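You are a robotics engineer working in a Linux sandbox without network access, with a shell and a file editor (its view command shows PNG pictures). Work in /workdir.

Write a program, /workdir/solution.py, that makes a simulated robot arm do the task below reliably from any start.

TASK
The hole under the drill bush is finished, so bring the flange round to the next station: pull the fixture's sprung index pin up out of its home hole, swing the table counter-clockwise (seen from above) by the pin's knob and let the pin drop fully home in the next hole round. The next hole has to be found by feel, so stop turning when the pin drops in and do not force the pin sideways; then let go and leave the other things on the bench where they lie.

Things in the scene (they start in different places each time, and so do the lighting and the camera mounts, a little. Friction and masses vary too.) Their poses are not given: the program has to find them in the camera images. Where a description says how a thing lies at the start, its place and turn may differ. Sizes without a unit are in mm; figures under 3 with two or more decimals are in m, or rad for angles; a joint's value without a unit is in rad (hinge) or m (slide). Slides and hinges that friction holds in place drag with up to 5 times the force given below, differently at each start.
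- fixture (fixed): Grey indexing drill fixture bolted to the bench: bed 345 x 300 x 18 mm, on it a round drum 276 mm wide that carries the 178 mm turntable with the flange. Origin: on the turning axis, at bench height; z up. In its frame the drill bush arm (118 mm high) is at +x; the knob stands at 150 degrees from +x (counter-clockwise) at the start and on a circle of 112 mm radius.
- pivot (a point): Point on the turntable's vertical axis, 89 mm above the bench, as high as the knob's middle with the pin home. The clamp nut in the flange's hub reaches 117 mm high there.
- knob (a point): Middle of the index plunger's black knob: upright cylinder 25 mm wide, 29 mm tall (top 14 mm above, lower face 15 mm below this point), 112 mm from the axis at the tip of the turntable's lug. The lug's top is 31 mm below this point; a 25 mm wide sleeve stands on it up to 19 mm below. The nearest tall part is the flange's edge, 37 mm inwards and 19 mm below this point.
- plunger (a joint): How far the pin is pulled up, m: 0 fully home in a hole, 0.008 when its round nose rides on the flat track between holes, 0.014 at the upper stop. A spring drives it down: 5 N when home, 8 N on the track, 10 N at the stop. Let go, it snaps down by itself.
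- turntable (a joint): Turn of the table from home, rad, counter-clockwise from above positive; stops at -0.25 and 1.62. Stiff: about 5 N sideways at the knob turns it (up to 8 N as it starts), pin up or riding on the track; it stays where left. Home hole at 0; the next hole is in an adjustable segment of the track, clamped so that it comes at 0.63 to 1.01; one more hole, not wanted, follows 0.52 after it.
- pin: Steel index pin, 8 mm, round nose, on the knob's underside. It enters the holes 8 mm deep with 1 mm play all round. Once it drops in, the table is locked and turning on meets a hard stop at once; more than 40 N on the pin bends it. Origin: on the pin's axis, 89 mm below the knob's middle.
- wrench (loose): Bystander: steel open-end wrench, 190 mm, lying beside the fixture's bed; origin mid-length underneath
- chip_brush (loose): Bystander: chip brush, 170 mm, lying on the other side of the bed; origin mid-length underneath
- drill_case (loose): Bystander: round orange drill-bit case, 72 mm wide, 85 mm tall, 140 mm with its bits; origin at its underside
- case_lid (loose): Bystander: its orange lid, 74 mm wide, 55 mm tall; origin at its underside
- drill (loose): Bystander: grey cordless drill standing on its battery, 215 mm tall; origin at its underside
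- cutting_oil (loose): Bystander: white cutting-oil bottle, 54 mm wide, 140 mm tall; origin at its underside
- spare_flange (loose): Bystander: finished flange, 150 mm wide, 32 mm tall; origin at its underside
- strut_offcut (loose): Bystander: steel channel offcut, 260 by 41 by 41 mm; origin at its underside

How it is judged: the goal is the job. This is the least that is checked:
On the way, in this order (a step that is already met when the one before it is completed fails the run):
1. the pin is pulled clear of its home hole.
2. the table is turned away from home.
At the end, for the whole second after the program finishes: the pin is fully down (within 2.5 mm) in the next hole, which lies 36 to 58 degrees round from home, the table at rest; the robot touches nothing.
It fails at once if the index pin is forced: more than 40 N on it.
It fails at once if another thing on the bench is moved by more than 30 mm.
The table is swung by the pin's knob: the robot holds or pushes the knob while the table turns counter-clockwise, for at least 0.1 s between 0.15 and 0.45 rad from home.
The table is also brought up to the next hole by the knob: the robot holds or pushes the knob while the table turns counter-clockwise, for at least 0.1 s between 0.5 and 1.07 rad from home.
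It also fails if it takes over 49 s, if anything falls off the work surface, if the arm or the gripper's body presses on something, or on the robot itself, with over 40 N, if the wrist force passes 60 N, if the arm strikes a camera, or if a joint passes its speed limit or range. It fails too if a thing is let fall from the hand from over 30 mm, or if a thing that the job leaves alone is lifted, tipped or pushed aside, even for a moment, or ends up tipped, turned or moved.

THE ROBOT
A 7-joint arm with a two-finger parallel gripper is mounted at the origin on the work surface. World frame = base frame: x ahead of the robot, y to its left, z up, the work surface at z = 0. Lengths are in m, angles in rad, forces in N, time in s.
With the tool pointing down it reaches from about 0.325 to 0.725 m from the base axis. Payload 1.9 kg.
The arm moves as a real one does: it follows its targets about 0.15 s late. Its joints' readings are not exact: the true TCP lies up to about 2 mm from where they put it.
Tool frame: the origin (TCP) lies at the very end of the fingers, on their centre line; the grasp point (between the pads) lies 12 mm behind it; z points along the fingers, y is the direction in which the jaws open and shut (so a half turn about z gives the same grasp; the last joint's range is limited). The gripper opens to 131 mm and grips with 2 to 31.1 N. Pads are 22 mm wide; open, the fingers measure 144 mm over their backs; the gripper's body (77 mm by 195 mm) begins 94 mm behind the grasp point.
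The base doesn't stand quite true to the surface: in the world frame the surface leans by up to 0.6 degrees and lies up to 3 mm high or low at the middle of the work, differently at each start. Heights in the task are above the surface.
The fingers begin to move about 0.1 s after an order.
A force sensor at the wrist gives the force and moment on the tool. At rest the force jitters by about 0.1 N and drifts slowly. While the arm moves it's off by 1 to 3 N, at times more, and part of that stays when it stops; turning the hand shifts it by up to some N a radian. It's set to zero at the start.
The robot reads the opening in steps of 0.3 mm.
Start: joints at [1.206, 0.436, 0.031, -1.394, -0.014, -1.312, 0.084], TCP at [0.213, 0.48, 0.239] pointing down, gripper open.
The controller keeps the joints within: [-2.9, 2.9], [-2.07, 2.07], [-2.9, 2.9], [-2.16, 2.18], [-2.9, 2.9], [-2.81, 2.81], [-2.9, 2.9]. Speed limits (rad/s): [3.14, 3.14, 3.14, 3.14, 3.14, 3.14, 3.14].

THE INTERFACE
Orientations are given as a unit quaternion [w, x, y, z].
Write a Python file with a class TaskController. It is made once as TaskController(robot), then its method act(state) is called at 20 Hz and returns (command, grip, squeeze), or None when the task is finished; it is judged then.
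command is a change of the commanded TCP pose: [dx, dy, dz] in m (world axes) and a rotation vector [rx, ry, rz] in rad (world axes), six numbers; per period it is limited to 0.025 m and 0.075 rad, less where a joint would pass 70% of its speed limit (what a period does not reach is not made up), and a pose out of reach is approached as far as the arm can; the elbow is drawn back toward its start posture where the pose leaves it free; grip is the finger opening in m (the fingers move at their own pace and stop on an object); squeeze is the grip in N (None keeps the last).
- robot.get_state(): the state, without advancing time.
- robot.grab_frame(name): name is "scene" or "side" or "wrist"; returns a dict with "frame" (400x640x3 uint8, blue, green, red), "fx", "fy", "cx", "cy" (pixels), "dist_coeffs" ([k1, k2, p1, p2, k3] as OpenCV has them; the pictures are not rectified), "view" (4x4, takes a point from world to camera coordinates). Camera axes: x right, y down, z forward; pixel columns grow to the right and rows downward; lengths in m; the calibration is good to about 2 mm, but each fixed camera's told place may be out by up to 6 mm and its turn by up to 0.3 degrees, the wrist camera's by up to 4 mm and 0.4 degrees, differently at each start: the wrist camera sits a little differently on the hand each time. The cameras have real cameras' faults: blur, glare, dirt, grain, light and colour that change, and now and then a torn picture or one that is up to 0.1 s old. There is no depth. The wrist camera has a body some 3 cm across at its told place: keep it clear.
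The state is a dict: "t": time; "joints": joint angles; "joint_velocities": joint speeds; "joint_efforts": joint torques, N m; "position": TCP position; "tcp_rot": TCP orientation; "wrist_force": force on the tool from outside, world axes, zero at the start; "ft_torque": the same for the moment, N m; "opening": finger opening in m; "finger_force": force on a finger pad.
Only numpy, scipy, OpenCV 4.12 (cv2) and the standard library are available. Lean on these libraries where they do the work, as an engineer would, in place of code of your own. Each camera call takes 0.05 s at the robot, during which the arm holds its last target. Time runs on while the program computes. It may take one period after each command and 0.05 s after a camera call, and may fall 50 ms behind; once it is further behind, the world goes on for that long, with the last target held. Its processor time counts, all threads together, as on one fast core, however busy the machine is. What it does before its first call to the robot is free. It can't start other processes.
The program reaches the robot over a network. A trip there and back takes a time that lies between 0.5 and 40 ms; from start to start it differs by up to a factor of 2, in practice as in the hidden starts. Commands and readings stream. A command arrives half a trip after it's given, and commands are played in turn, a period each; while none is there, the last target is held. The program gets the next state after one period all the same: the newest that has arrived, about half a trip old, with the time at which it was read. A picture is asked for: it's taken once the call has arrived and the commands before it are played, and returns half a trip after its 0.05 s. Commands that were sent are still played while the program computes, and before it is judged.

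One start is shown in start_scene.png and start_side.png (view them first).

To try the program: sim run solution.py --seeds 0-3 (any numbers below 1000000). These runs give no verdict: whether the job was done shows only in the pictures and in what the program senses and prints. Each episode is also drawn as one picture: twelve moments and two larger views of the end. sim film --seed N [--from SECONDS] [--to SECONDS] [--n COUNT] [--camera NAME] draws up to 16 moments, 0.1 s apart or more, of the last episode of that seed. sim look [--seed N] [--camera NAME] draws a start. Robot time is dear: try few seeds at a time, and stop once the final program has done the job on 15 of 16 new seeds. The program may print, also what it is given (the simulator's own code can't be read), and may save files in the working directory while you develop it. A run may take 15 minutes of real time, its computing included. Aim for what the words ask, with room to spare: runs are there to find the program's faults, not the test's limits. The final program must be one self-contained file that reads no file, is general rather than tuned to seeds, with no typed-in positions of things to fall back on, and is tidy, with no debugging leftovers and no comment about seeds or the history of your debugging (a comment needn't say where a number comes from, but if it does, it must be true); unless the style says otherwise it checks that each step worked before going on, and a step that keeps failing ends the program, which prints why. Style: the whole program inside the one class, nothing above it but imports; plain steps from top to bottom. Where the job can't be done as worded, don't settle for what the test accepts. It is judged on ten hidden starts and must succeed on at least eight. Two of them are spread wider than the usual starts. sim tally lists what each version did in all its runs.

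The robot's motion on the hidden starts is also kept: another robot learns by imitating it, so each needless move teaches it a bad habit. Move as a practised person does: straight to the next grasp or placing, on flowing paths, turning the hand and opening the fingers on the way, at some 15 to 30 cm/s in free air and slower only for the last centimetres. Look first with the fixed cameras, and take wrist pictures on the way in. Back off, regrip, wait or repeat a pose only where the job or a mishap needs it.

View /workdir/start_scene.png

View /workdir/start_side.png

```bash
cd /workdir; ls -la; sim --help; sim run --help; sim film --help; sim look --help; nproc; python3 -c "import cv2,scipy,numpy;print(cv2.__version__,scipy.__version__,numpy.__version__)"
```

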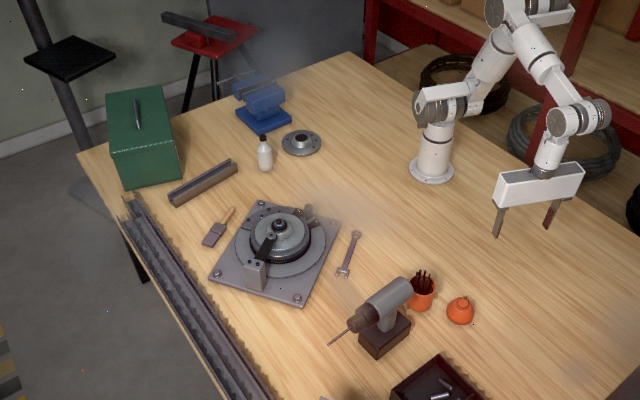

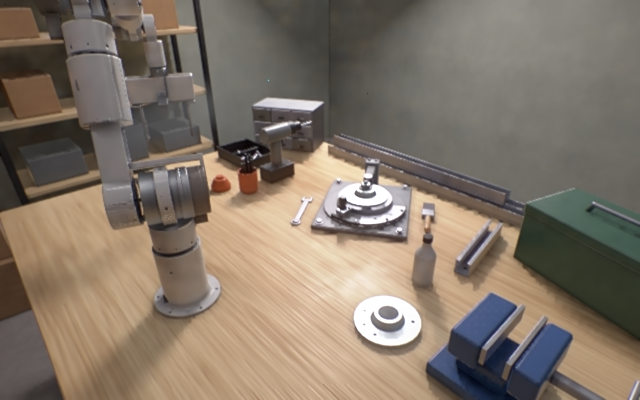

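```text
total 688
drwxr-xr-x  3 agent agent   4096 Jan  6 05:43 .
drwxr-xr-x 23 root  root    4096 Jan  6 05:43 ..
drwxr-xr-x  2 agent agent   4096 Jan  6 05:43 pics
-rw-r--r--  1 agent agent 389687 Jan  1  1970 start_scene.png
-rw-r--r--  1 agent agent 298043 Jan  1  1970 start_side.png
usage: sim [-h] {run,look,film,tally} ...

positional arguments:
  {run,look,film,tally}

options:
  -h, --help            show this help message and exit
usage: sim run [-h] [--seeds SEEDS] [--film] program

positional arguments:
  program

options:
  -h, --help     show this help message and exit
  --seeds SEEDS
  --film
usage: sim film [-h] [--seed SEED] [--from START] [--to STOP] [--n N]
                [--camera CAMERA]

options:
  -h, --help       show this help message and exit
  --seed SEED
  --from START
  --to STOP
  --n N
  --camera CAMERA
usage: sim look [-h] [--seed SEED] [--camera CAMERA]

options:
  -h, --help       show this help message and exit
  --seed SEED
  --camera CAMERA
4
4.12.0 1.16.1 2.3.5
```

```bash
cd /workdir; sim look --seed 1; sim look --seed 1 --camera wrist; ls pics; sim tally
mkdir -p d
cat > grab.py <<'E'
import numpy as np, cv2, pickle, time
class TaskController:
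    def __init__(s, robot):
        s.r=robot
    def act(s, st):
        d={n:s.r.grab_frame(n) for n in ('scene','side','wrist')}
        d['state']=st
        print(st)
        for n in ('scene','side','wrist'): print(n,{k:v for k,v in d[n].items() if k!='frame'})
        pickle.dump(d,open('d/start_%d.pkl'%int(time.time()*1000),'wb'))
        return None
E
sim run grab.py --seeds 0-1; ls d pics
```

```text
picture: /workdir/pics/look_1.png
picture: /workdir/pics/look_2.png
look_1.png
look_2.png
no runs yet
seed 0: ran (1.46 s)
  peaks (forces smoothed over 0.04 s; joint_speed as a share of its limit): {'wrist_N': 0.2, 'joint_speed': 0.0}
  printed:
    {'t': 0.0, 'joints': array([ 1.20572779,  0.44491798,  0.03282648, -1.39997536, -0.0118329 ,
           -1.31243805,  0.08370144]), 'joint_velocities': array([-0.00154407, -0.01039044, -0.00381985,  0.00544961, -0.00174851,
            0.00185999,  0.00013478]), 'joint_efforts': array([-1.41773390e-01, -2.45114211e+01, -1.67088578e+00,  8.76600356e+00,
           -6.41759807e-01, -8.20560891e-03,  3.09543570e-02]), 'position': array([0.21028033, 0.47765083, 0.23141584]), 'tcp_rot': array([ 0.00368033,  0.83783672,  0.54586417, -0.00695729]), 'wrist_force': array([0., 0., 0.]), 'ft_torque': array([-0.00223784, -0.00144752, -0.00336606]), 'finger_force': 0.0, 'opening': 0.131224}
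    scene {'fx': 513.8888888888889, 'fy': 513.8888888888889, 'cx': 319.5, 'cy': 199.5, 'dist_coeffs': array([0., 0., 0., 0., 0.]), 'view': array([[-0.81902599,  0.57364149,  0.01148398,  0.37642911],
           [ 0.41034047,  0.59962513, -0.68707379, -0.13374964],
           [-0.40102012, -0.55801895, -0.72649688,  1.83977241],
           [ 0.        ,  0.        ,  0.        ,  1.        ]])}
    side {'fx': 391.97, 'fy': 391.51, 'cx': 324.31, 'cy': 203.04, 'dist_coeffs': array([-5.293e-02,  5.821e-02,  7.000e-05,  2.400e-04, -1.911e-02]), 'view': array([[ 0.72423762, -0.68953843,  0.00407618, -0.36198809],
           [-0.32110812, -0.34248652, -0.88294539,  0.21605846],
           [ 0.61022081,  0.63815338, -0.46945801,  0.93854667],
           [ 0.        ,  0.        ,  0.        ,  1.        ]])}
    wrist {'fx': 341.93, 'fy': 342.86, 'cx': 319.5, 'cy': 199.5, 'dist_coeffs': array([-0.18578,  0.02   ,  0.     ,  0.     ,  0.     ]), 'view': array([[ 0.9147845 , -0.40393896, -0.00162324,  0.02420075],
           [-0.39096345, -0.88639553,  0.24789222,  0.47247582],
           [-0.10157216, -0.22613333, -0.96878626,  0.54261339],
           [ 0.        ,  0.        ,  0.        ,  1.        ]])}
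seed 1: ran (1.46 s)
  peaks (forces smoothed over 0.04 s; joint_speed as a share of its limit): {'wrist_N': 0.05, 'joint_speed': 0.0}
  printed:
    {'t': 0.0, 'joints': array([ 1.20584221,  0.43571803,  0.03284179, -1.3998807 , -0.0118093 ,
           -1.31250438,  0.08369941]), 'joint_velocities': array([-0.00268557, -0.00018577,  0.00030417,  0.00141359,  0.00094183,
            0.00128998,  0.0003609 ]), 'joint_efforts': array([ -0.23356831, -25.7575013 ,  -1.7252585 ,   8.77984505,
            -0.6244223 ,   0.0298699 ,   0.03037748]), 'position': array([0.2103759 , 0.47811089, 0.23624376]), 'tcp_rot': array([ 0.00095672,  0.83782151,  0.54593384, -0.00323338]), 'wrist_force': array([0., 0., 0.]), 'ft_torque': array([ 0.00332166, -0.00759981,  0.00224848]), 'finger_force': 0.0, 'opening': 0.131224}
    scene {'fx': 513.8888888888889, 'fy': 513.8888888888889, 'cx': 319.5, 'cy': 199.5, 'dist_coeffs': array([0., 0., 0., 0., 0.]), 'view': array([[-0.80971423,  0.58670428,  0.01187231,  0.37288277],
           [ 0.41488149,  0.58665423, -0.69549275, -0.14987261],
           [-0.41501352, -0.55822477, -0.71843503,  1.80548929],
           [ 0.        ,  0.        ,  0.        ,  1.        ]])}
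    side {'fx': 391.97, 'fy': 391.51, 'cx': 324.31, 'cy': 203.04, 'dist_coeffs': array([-5.293e-02,  5.821e-02,  7.000e-05,  2.400e-04, -1.911e-02]), 'view': array([[ 0.71195471, -0.70162839, -0.02894972, -0.34345182],
           [-0.36166313, -0.3310246 , -0.87156325,  0.23490353],
           [ 0.60193045,  0.63098361, -0.48942765,  0.93997332],
           [ 0.        ,  0.        ,  0.        ,  1.        ]])}
    wrist {'fx': 341.93, 'fy': 342.86, 'cx': 319.5, 'cy': 199.5, 'dist_coeffs': array([-0.18578,  0.02   ,  0.     ,  0.     ,  0.     ]), 'view': array([[ 0.91482776, -0.40383878, -0.00210104,  0.02434143],
           [-0.39168307, -0.88853419,  0.23893797,  0.47501316],
           [-0.09835926, -0.21776415, -0.97103256,  0.5432668 ],
           [ 0.        ,  0.        ,  0.        ,  1.        ]])}
2 run
d:
start_1799214252498.pkl
start_1799214253856.pkl

pics:
look_1.png
look_2.png
```

View /workdir/pics/look_1.png

View /workdir/pics/look_2.png

```bash
cd /workdir; python3 -c "
import cv2,numpy as np
a=cv2.imread('start_scene.png')[180:320,190:370];b=cv2.imread('start_side.png')[130:270,275:455]
cv2.imwrite('pics/z.png',np.hstack([cv2.resize(x,None,fx=5,fy=5,interpolation=cv2.INTER_CUBIC) for x in (a,b)]))
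print(cv2.imread('pics/look_1.png').shape)"
```

View /workdir/pics/z.png

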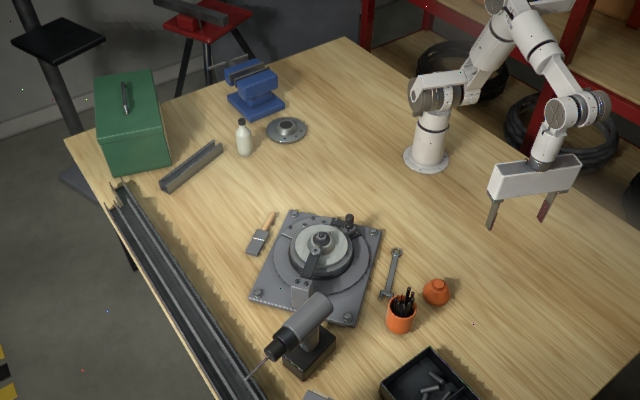

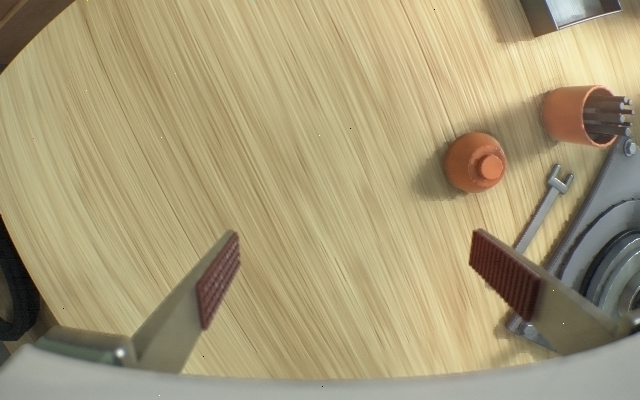

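```text
(400, 640, 3)
```

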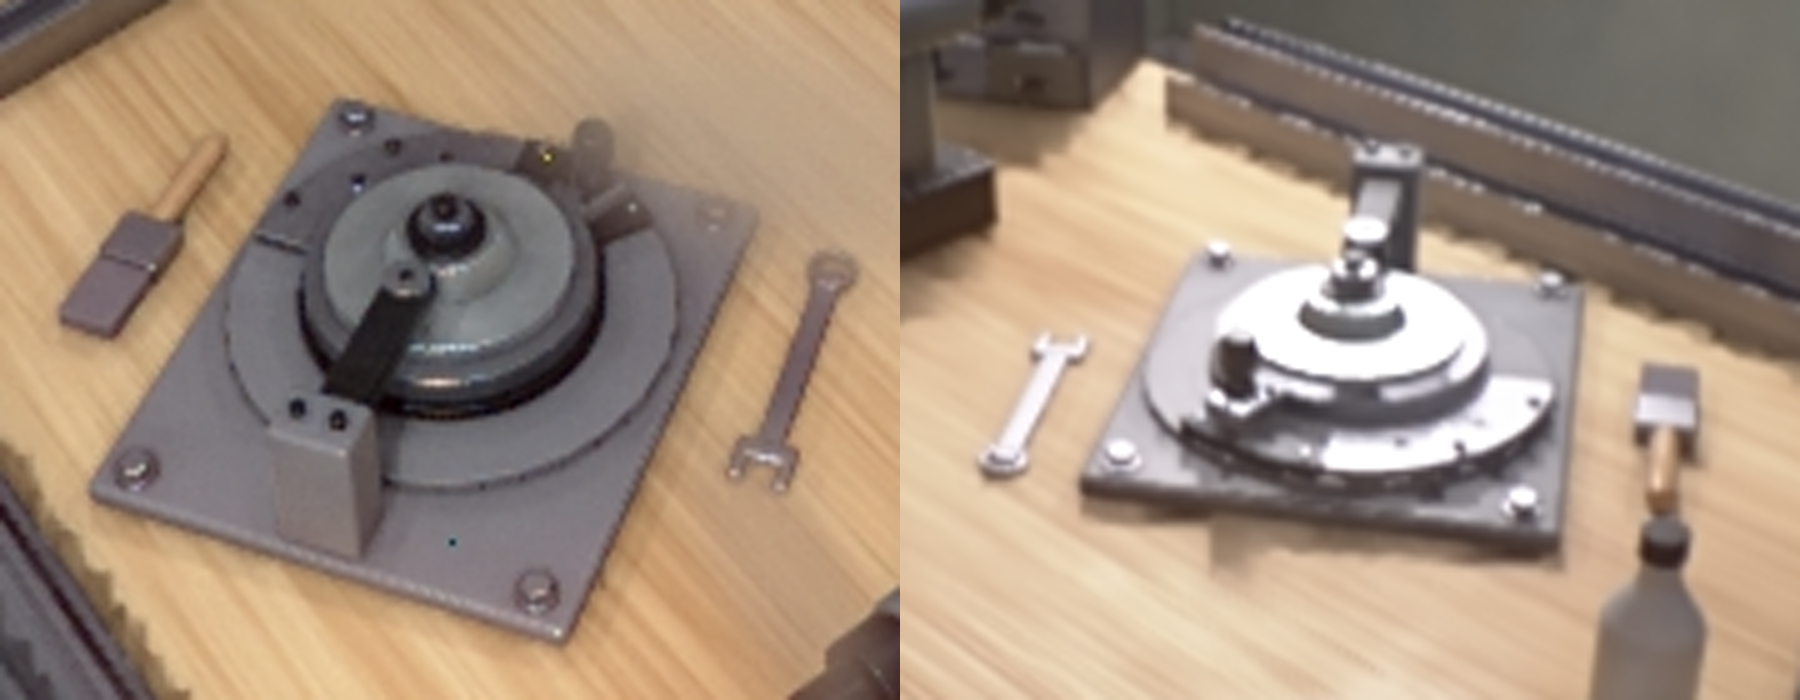

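```bash
cd /workdir; for s in 2 3 4 5 6 7 8 9 10 11 12 13; do for c in scene side; do p=$(sim look --seed $s --camera $c | awk '{print $2}'); mv $p d/look_${s}_$c.png; done; done
python3 -c "
import cv2,numpy as np
for c in ('scene','side'):
    im=[cv2.imread(f'd/look_{s}_{c}.png') for s in range(2,14)]
    cv2.imwrite(f'pics/all_{c}.png',np.vstack([np.hstack(im[i:i+3]) for i in range(0,12,3)]))
"; sim tally
```

View /workdir/pics/all_scene.png

View /workdir/pics/all_side.png

```text
version 1, grab.py: 2 runs, on seeds 0-1; peak wrist force 0 N, highest fall 0 mm, largest shift of a thing to be left alone 0 mm
The program as it stands hasn't run.
```

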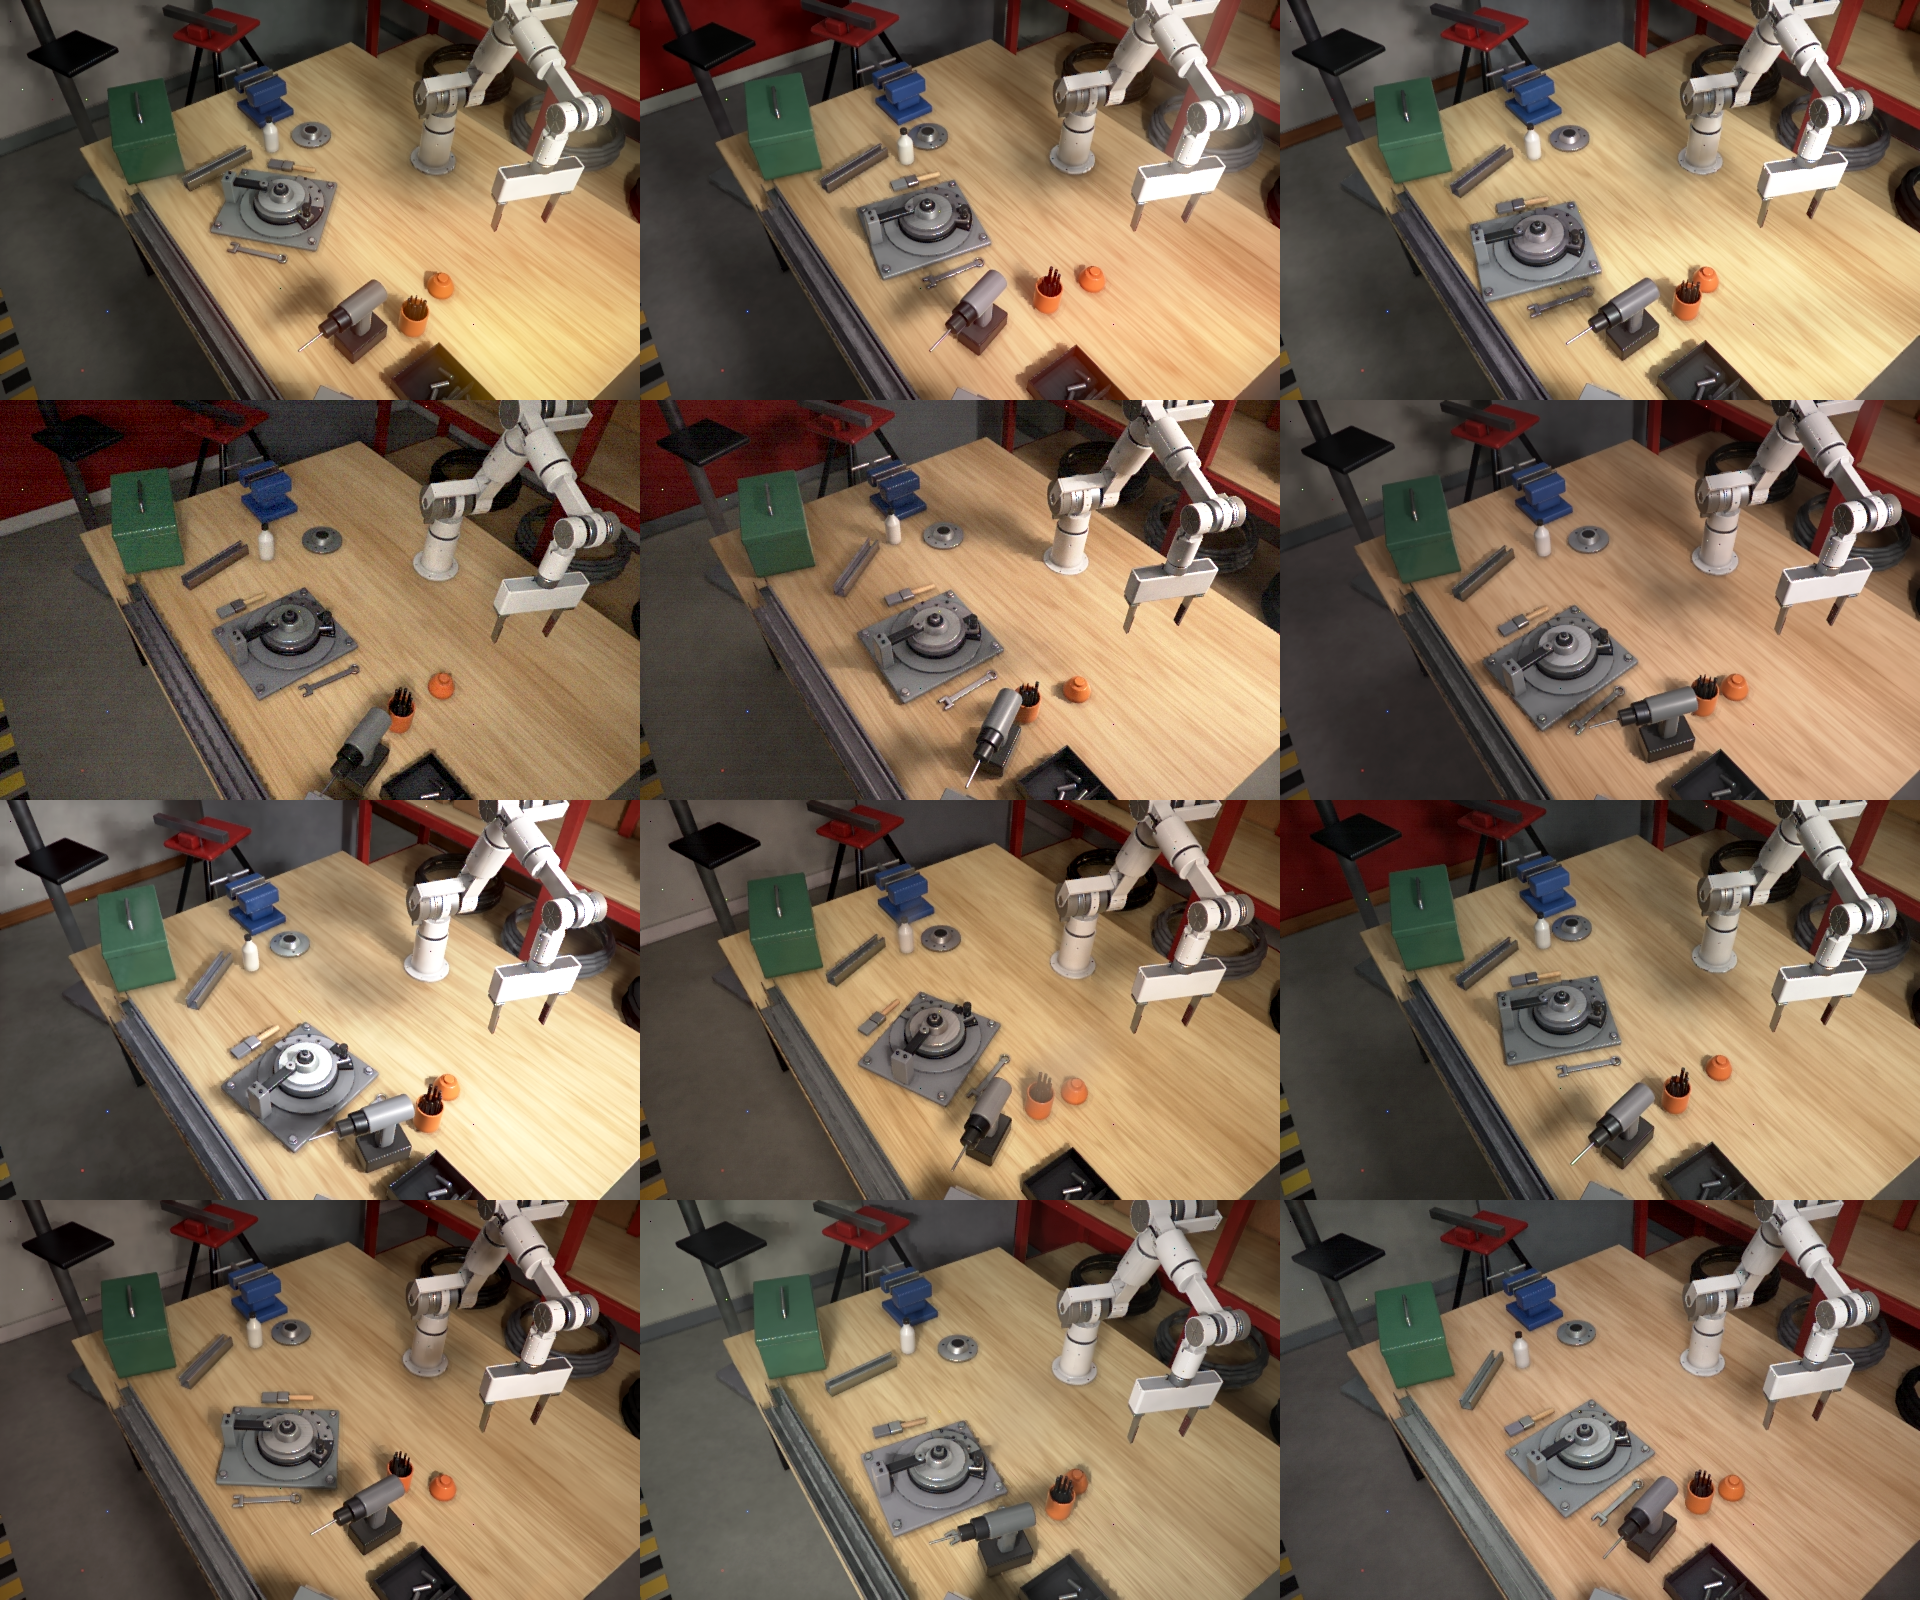

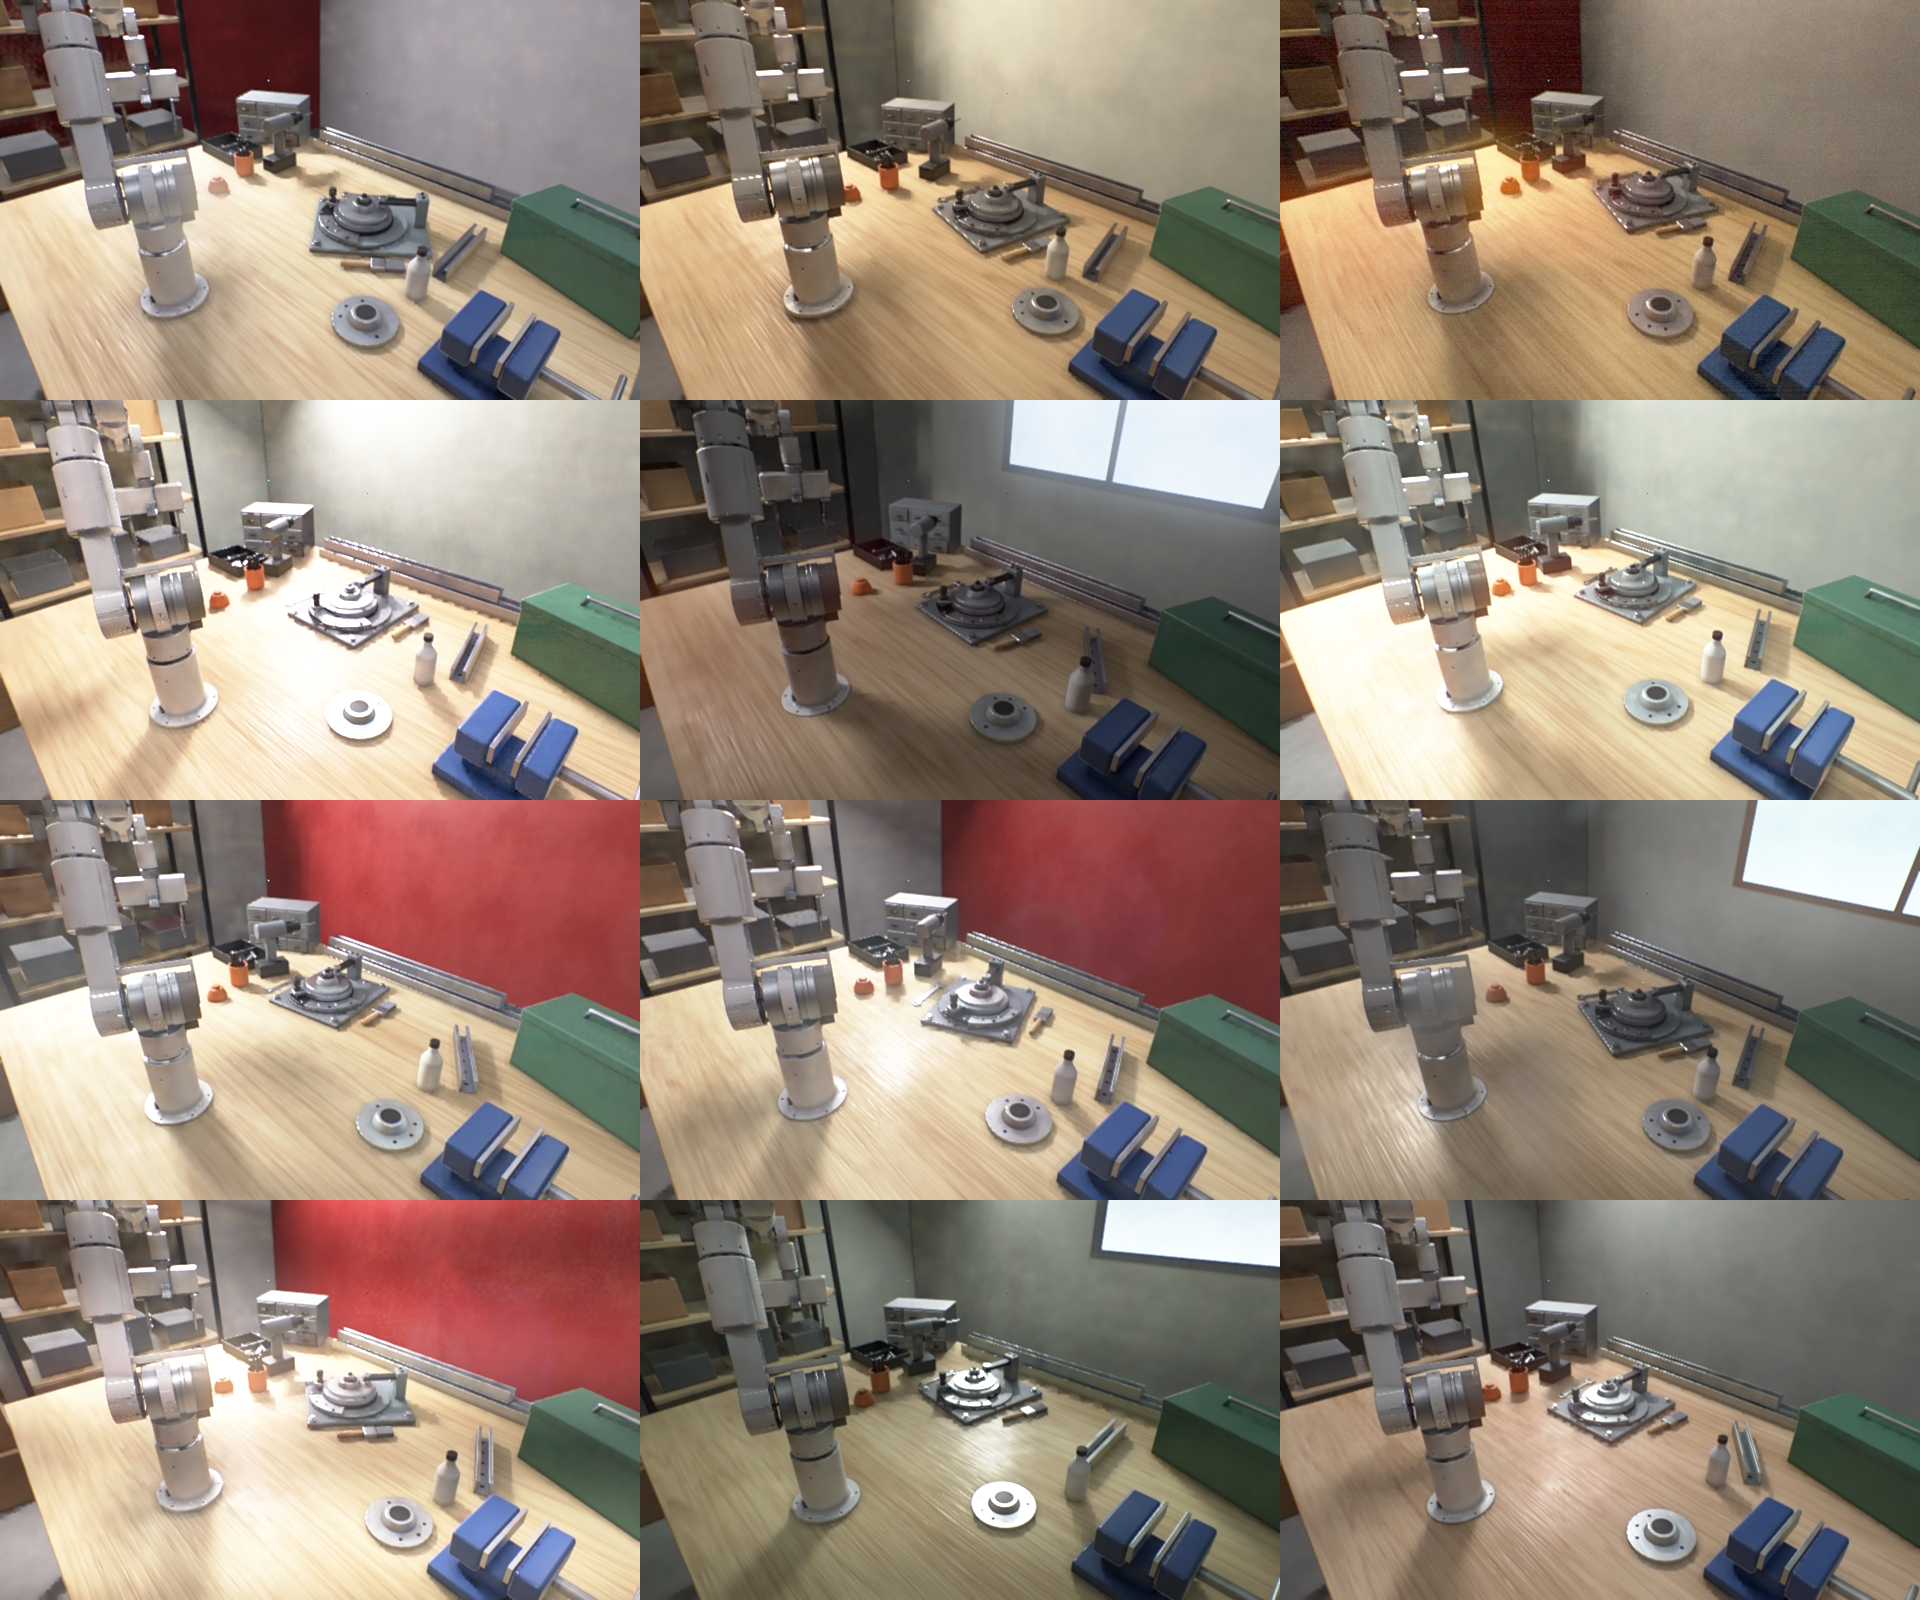

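```bash
cd /workdir; cat > util.py <<'E'
import numpy as np, cv2, pickle, glob
def proj(c,P):
    V=c['view'];K=np.array([[c['fx'],0,c['cx']],[0,c['fy'],c['cy']],[0,0,1]])
    Q=np.asarray(P,float).reshape(-1,3)@V[:3,:3].T+V[:3,3]
    x=Q[:,0]/Q[:,2];y=Q[:,1]/Q[:,2];r=x*x+y*y;k1,k2,p1,p2,k3=c['dist_coeffs']
    g=1+r*(k1+r*(k2+r*k3))
    return np.stack([c['fx']*(x*g+2*p1*x*y+p2*(r+2*x*x))+c['cx'],c['fy']*(y*g+p1*(r+2*y*y)+2*p2*x*y)+c['cy']],1)
def top(c,z,x0,x1,y0,y1,s):
    X,Y=np.meshgrid(np.arange(x0,x1,s),np.arange(y1,y0,-s))
    uv=proj(c,np.stack([X,Y,X*0+z],-1)).reshape(*X.shape,2).astype(np.float32)
    return cv2.remap(c['frame'],uv[...,0],uv[...,1],cv2.INTER_CUBIC)
E
python3 -c "
from util import *
o=[]
for f in sorted(glob.glob('d/start*pkl')):
    d=pickle.load(open(f,'rb'))
    o.append(np.hstack([top(d[n],.018,0.2,1.0,-.3,.5,.001) for n in ('scene','side')]))
cv2.imwrite('pics/z.png',np.vstack(o))
"
```

View /workdir/pics/z.png

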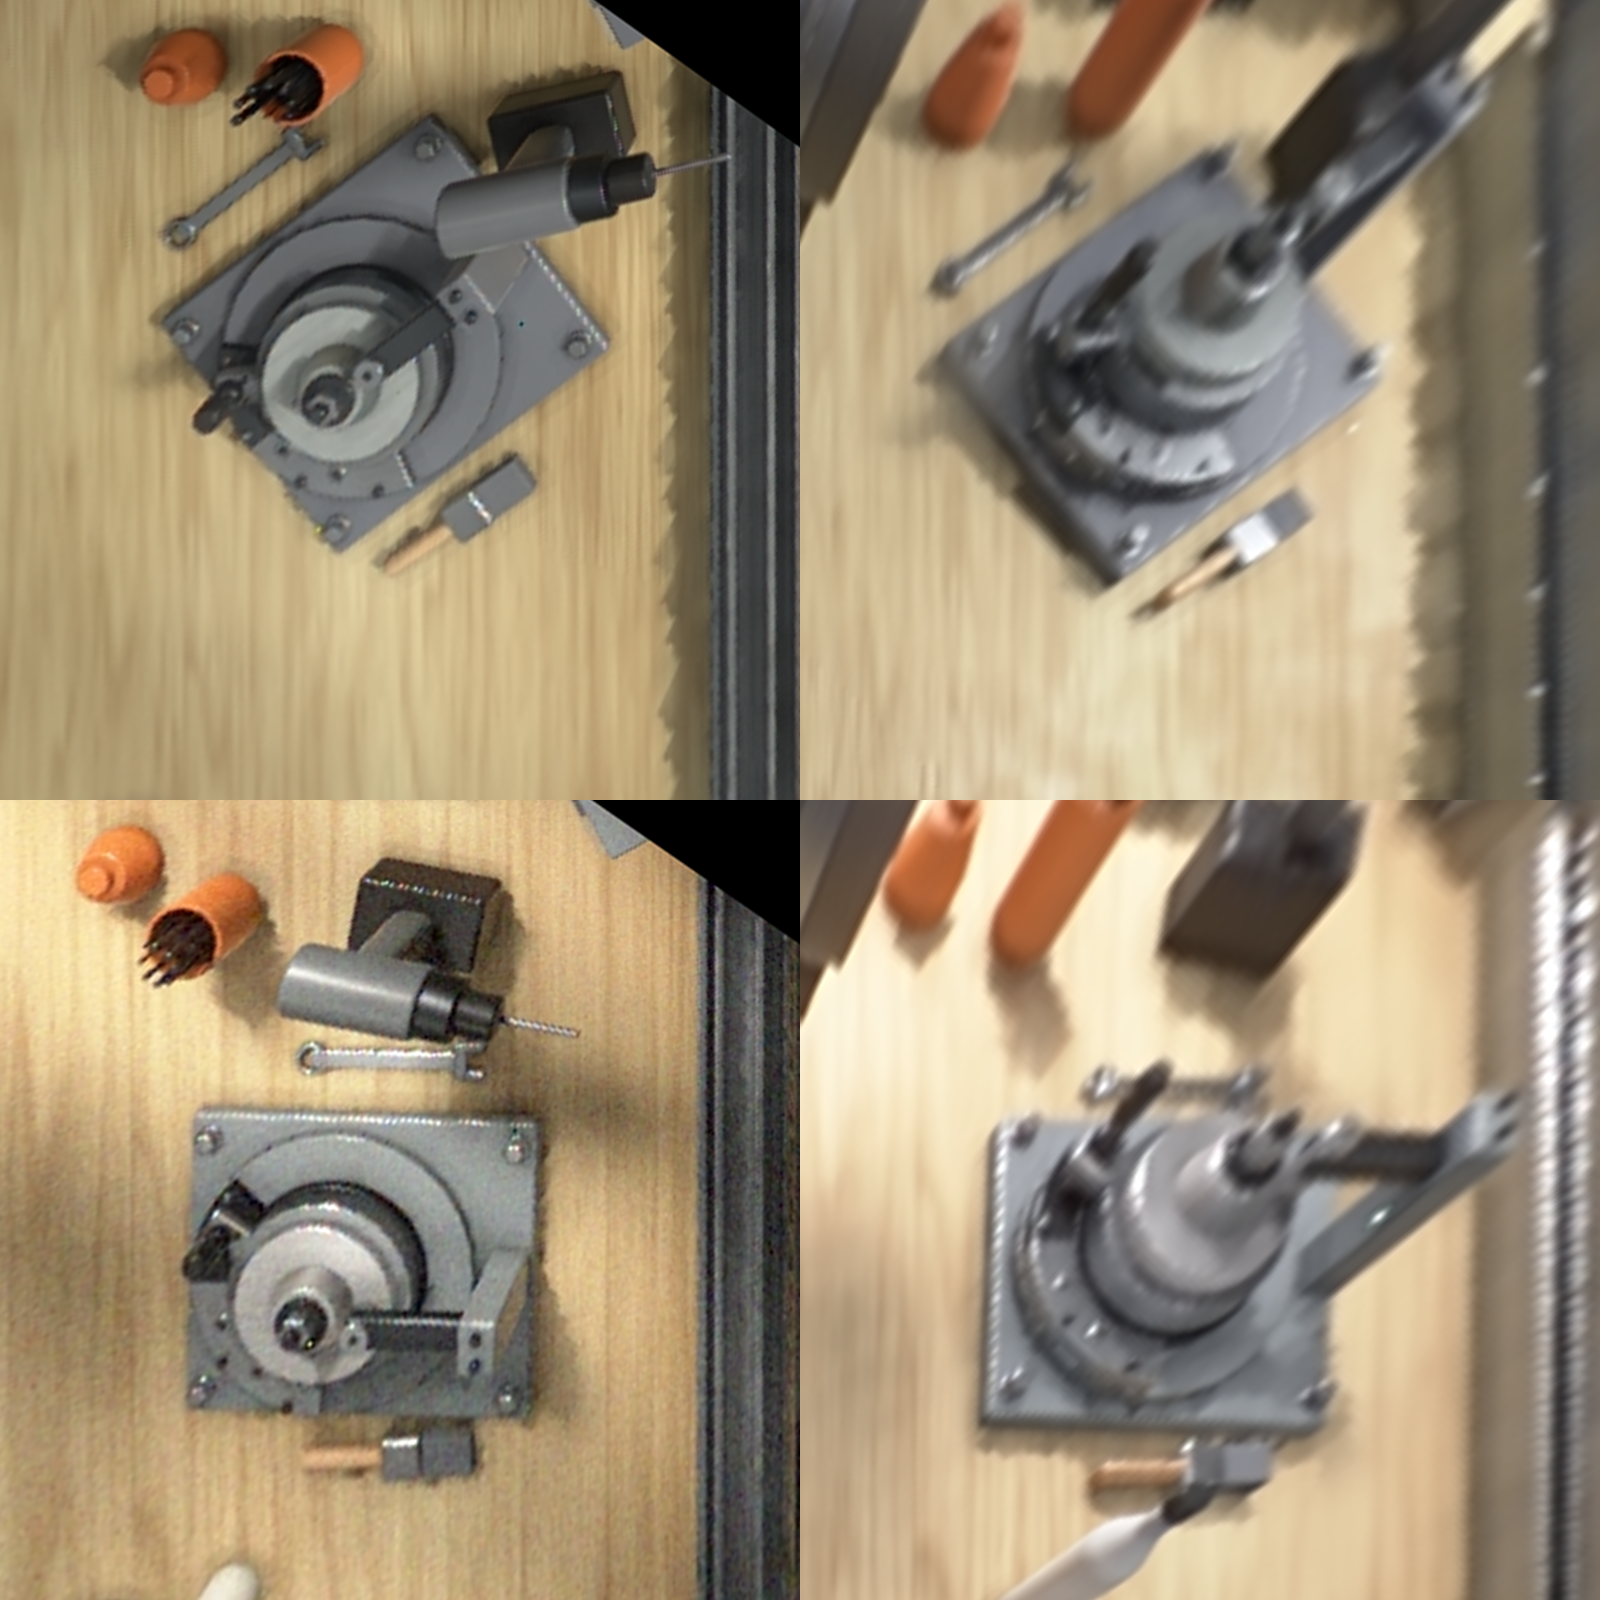

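```bash
cd /workdir; for s in $(seq 14 37); do p=$(sim look --seed $s --camera scene | awk '{print $2}'); mv $p d/look_${s}_scene.png; done
cat > coarse.py <<'E'
from util import *
import time
def coarse(c):
    s=.005
    x0,x1,y0,y1=0.0,1.1,-.65,.65
    c=dict(c,frame=cv2.GaussianBlur(c['frame'],(0,0),1.))
    im=top(c,.018,x0,x1,y0,y1,s).astype(np.float32)
    warm=(im[...,2]-im[...,0])/(im[...,2]+im[...,0]+20)
    wood=np.percentile(warm[im.sum(2)>0],65)
    g=np.clip(warm/wood,0.3,0.9).astype(np.float32)
    n=56
    X,Y=np.meshgrid(np.arange(-n,n+1)*s,-np.arange(-n,n+1)*s)
    best=[]
    for a in np.radians(np.arange(-90,90,4)):
        u=X*np.cos(a)+Y*np.sin(a);v=-X*np.sin(a)+Y*np.cos(a)
        d=np.maximum(abs(u)-.1725,abs(v)-.15)
        ins=(d<0);rim=(d<0)&(d>-.03);out=(d>0)&(d<.03)
        T=(out/out.sum()-.5*ins/ins.sum()-.5*rim/rim.sum()).astype(np.float32)
        r=cv2.filter2D(g,-1,T)
        _,m,_,(j,i)=cv2.minMaxLoc(r)
        best.append((m,x0+j*s,y1-i*s,a))
    return max(best),g
if __name__=='__main__':
    c=pickle.load(open(sorted(glob.glob('d/start*pkl'))[0],'rb'))['scene']
    o=[]
    for sd in range(2,38):
        c['frame']=cv2.imread(f'd/look_{sd}_scene.png');t=time.process_time()
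        (m,x,y,a),g=coarse(c);print(sd,np.round([m,x,y,np.degrees(a),time.process_time()-t],3))
        R=np.array([[np.cos(a),-np.sin(a)],[np.sin(a),np.cos(a)]])
        P=np.array([[1,1],[1,-1],[-1,-1],[-1,1]])*[.1725,.15]@R.T+[x,y]
        uv=proj(c,np.c_[P,[.018]*4]);im=c['frame'].copy();cv2.polylines(im,[uv.astype(np.int32)],True,(0,0,255))
        o.append(im[130:370,160:440])
    cv2.imwrite('pics/z.png',np.vstack([np.hstack(o[i:i+6]) for i in range(0,36,6)]))
E
python3 coarse.py
```

View /workdir/pics/z.png

```text
2 [  0.454   0.57   -0.095 -46.      0.273]
3 [ 5.13e-01  5.95e-01 -1.00e-02 -1.40e+01  2.50e-01]
4 [ 4.43e-01  7.05e-01  1.00e-02 -1.80e+01  2.46e-01]
5 [ 0.517  0.615  0.035 -2.     0.191]
6 [ 0.533  0.61   0.055 -2.     0.212]
7 [0.528 0.67  0.1   6.    0.238]
8 [ 0.472  0.66   0.185 10.     0.237]
9 [ 0.511  0.605  0.065 26.     0.257]
10 [  0.521   0.59   -0.05  -22.      0.248]
11 [  0.499   0.64    0.045 -38.      0.253]
12 [  0.502   0.665   0.15  -10.      0.248]
13 [0.505 0.605 0.105 6.    0.245]
14 [ 0.451  0.595  0.08  30.     0.244]
15 [  0.513   0.58    0.09  -26.      0.243]
16 [ 0.446  0.62  -0.005 -2.     0.246]
17 [  0.54    0.595  -0.08  -26.      0.232]
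18 [ 0.494  0.635  0.105 -6.     0.204]
19 [  0.486   0.655   0.105 -18.      0.218]
20 [0.499 0.535 0.    6.    0.207]
21 [  0.51    0.65    0.095 -22.      0.253]
22 [ 0.427  0.585  0.05  22.     0.254]
23 [  0.464   0.61    0.05  -26.      0.261]
24 [  0.513   0.6    -0.075 -30.      0.257]
25 [ 0.492  0.66  -0.07   6.     0.26 ]
26 [ 0.507  0.56   0.085 10.     0.253]
27 [ 0.351  0.65   0.075 14.     0.256]
28 [0.491 0.61  0.12  6.    0.25 ]
29 [ 0.398  0.57   0.15  22.     0.249]
30 [ 0.523  0.61  -0.055 18.     0.222]
31 [0.5   0.675 0.035 2.    0.22 ]
32 [  0.508   0.56    0.065 -14.      0.185]
33 [0.478 0.575 0.16  2.    0.21 ]
34 [ 0.475  0.565  0.09  -6.     0.245]
35 [ 0.505  0.575  0.05  26.     0.242]
36 [ 0.489  0.65   0.065 -6.     0.234]
37 [ 0.4    0.635 -0.045 -6.     0.25 ]
```

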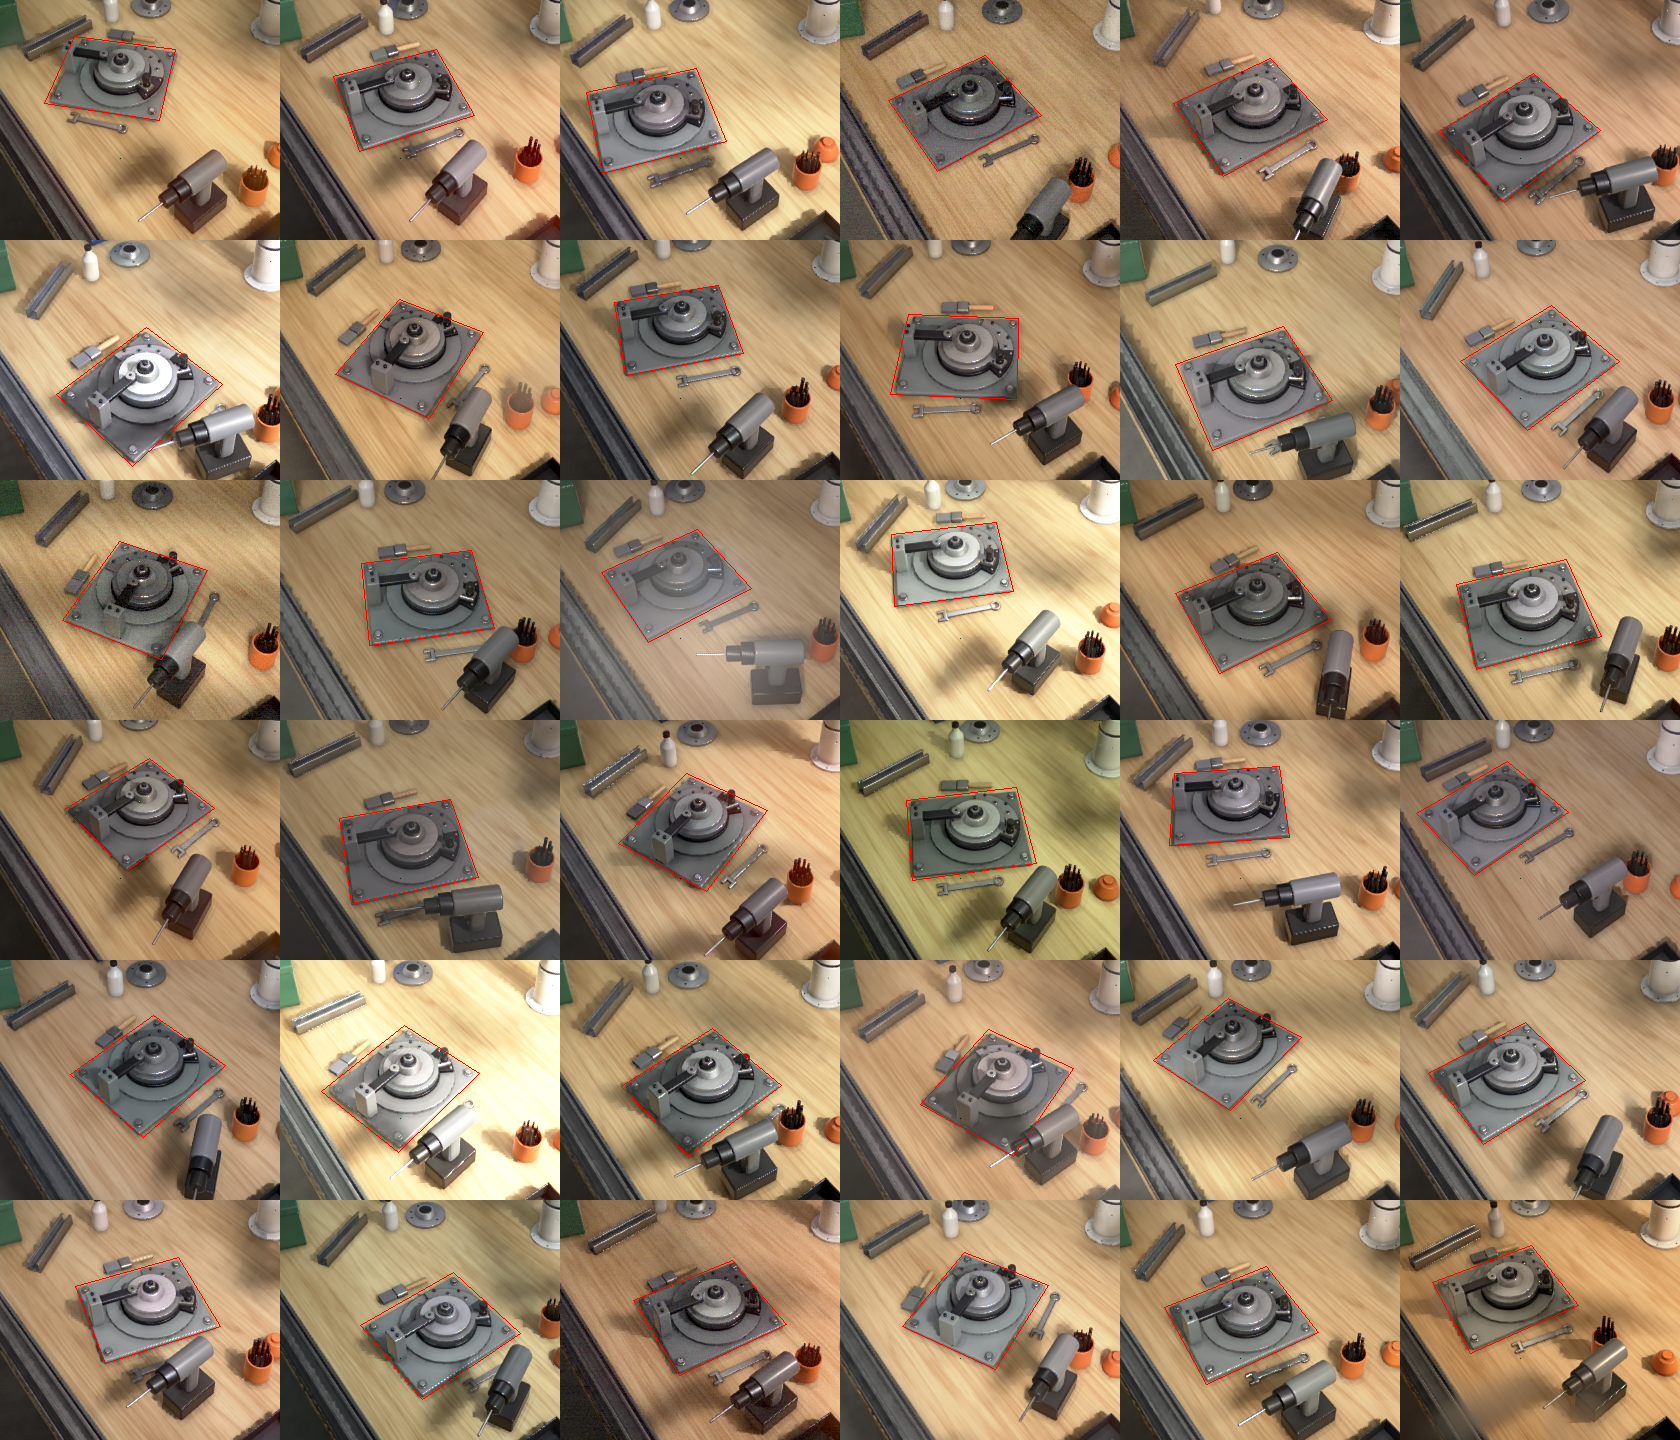

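```bash
cd /workdir; { cat util.py; sed -n '2,/return max(best)/p' coarse.py; cat <<'E'
from scipy.spatial.transform import Rotation as Rot
class TaskController:
    def __init__(s, robot):
        s.r=robot; s.g=s.run(); s.log=[]; s.pics=[]
    def act(s, st):
        s.st=st
        c=next(s.g,None)
        s.log.append(dict(st,cmd=s.p.copy(),cyaw=s.yaw))
        if c is None: pickle.dump(dict(log=s.log,pics=s.pics,fixed=s.fixed,est=s.est),open('d/hover_%d.pkl'%int(time.time()*1000),'wb'))
        return c
    def go(s,p,yaw,grip):
        R=Rot.from_euler('xz',[np.pi,yaw])
        c=np.r_[p-s.p,(R*s.R.inv()).as_rotvec()]
        s.p=np.array(p);s.R=R;s.yaw=yaw
        return c,grip,30.
    def pic(s):
        a=s.r.get_state();f=s.r.grab_frame('wrist');b=s.r.get_state()
        s.pics.append(dict(f,before=a,after=b,cmd=s.p.copy()))
    def run(s):
        s.fixed={n:s.r.grab_frame(n) for n in ('scene','side','wrist')}
        (m,x,y,a),_=coarse(s.fixed['scene'])
        piv=np.array([x,y])-.0225*np.array([np.cos(a),np.sin(a)]);s.est=(*piv,a)
        k=piv+.112*np.array([np.cos(a+2.618),np.sin(a+2.618)])
        st=s.r.get_state();print(st['t'],st['position'],s.est)
        s.p=st['position'].copy();s.R=Rot.from_quat(st['tcp_rot'],scalar_first=True)
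        y0=s.R.as_euler('xyz')[2];y1=a-np.pi/6
        p0=s.p.copy();p3=np.r_[k,.125];p1=p0+(np.r_[k,p0[2]]-p0)*.5;p2=np.r_[k,p0[2]+.02]
        N=56
        for i in range(1,N+1):
            u=i/N;u=u*u*(3-2*u);w=min(1,u/.8);w=w*w*(3-2*w)
            p=(1-u)**3*p0+3*u*(1-u)**2*p1+3*u*u*(1-u)*p2+u**3*p3
            yield s.go(p,y0+(y1-y0)*w,.131-.075*w)
            if i in (36,42,47,52): s.pic()
        for i in range(8): yield s.go(p,y1,.056)
        s.pic();s.pic()
E
} > hover.py; sim run hover.py --seeds 0-3
```

```text
seed 0: ran (5.08 s, 0.11 s of it while the program computed)
  peaks (forces smoothed over 0.04 s; joint_speed as a share of its limit): {'wrist_N': 0.93, 'joint_speed': 0.25}
  printed:
    0.2667 [0.21033842 0.47765494 0.23150197] (np.float64(0.5375137063920704), np.float64(0.04078523867580631), np.float64(-0.03490658503988659))
seed 1: ran (5.04 s, 0.07 s of it while the program computed)
  peaks (forces smoothed over 0.04 s; joint_speed as a share of its limit): {'wrist_N': 0.91, 'joint_speed': 0.13}
  printed:
    0.2333 [0.21044141 0.47807931 0.2362567 ] (np.float64(0.5672697580438487), np.float64(0.15114761680517272), np.float64(0.6632251157578453))
seed 2: ran (5.13 s, 0.17 s of it while the program computed)
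  peaks (forces smoothed over 0.04 s; joint_speed as a share of its limit): {'wrist_N': 1.24, 'joint_speed': 0.27}
  printed:
    0.325 [0.2103118  0.47764769 0.23136668] (np.float64(0.5655372787820528), np.float64(-0.097764000029823), np.float64(-0.8726646259971648))
seed 3: ran (5.08 s, 0.11 s of it while the program computed)
  peaks (forces smoothed over 0.04 s; joint_speed as a share of its limit): {'wrist_N': 1.06, 'joint_speed': 0.23}
  printed:
    0.2667 [0.21059518 0.47803584 0.23627308] (np.float64(0.5881683461587901), np.float64(-0.029556757349007506), np.float64(-0.24434609527920614))
seed 0 drawn, picture: /workdir/pics/film_6_0.png
seed 1 drawn, picture: /workdir/pics/film_6_1.png
seed 2 drawn, picture: /workdir/pics/film_6_2.png
seed 3 drawn, picture: /workdir/pics/film_6_3.png
4 run
```

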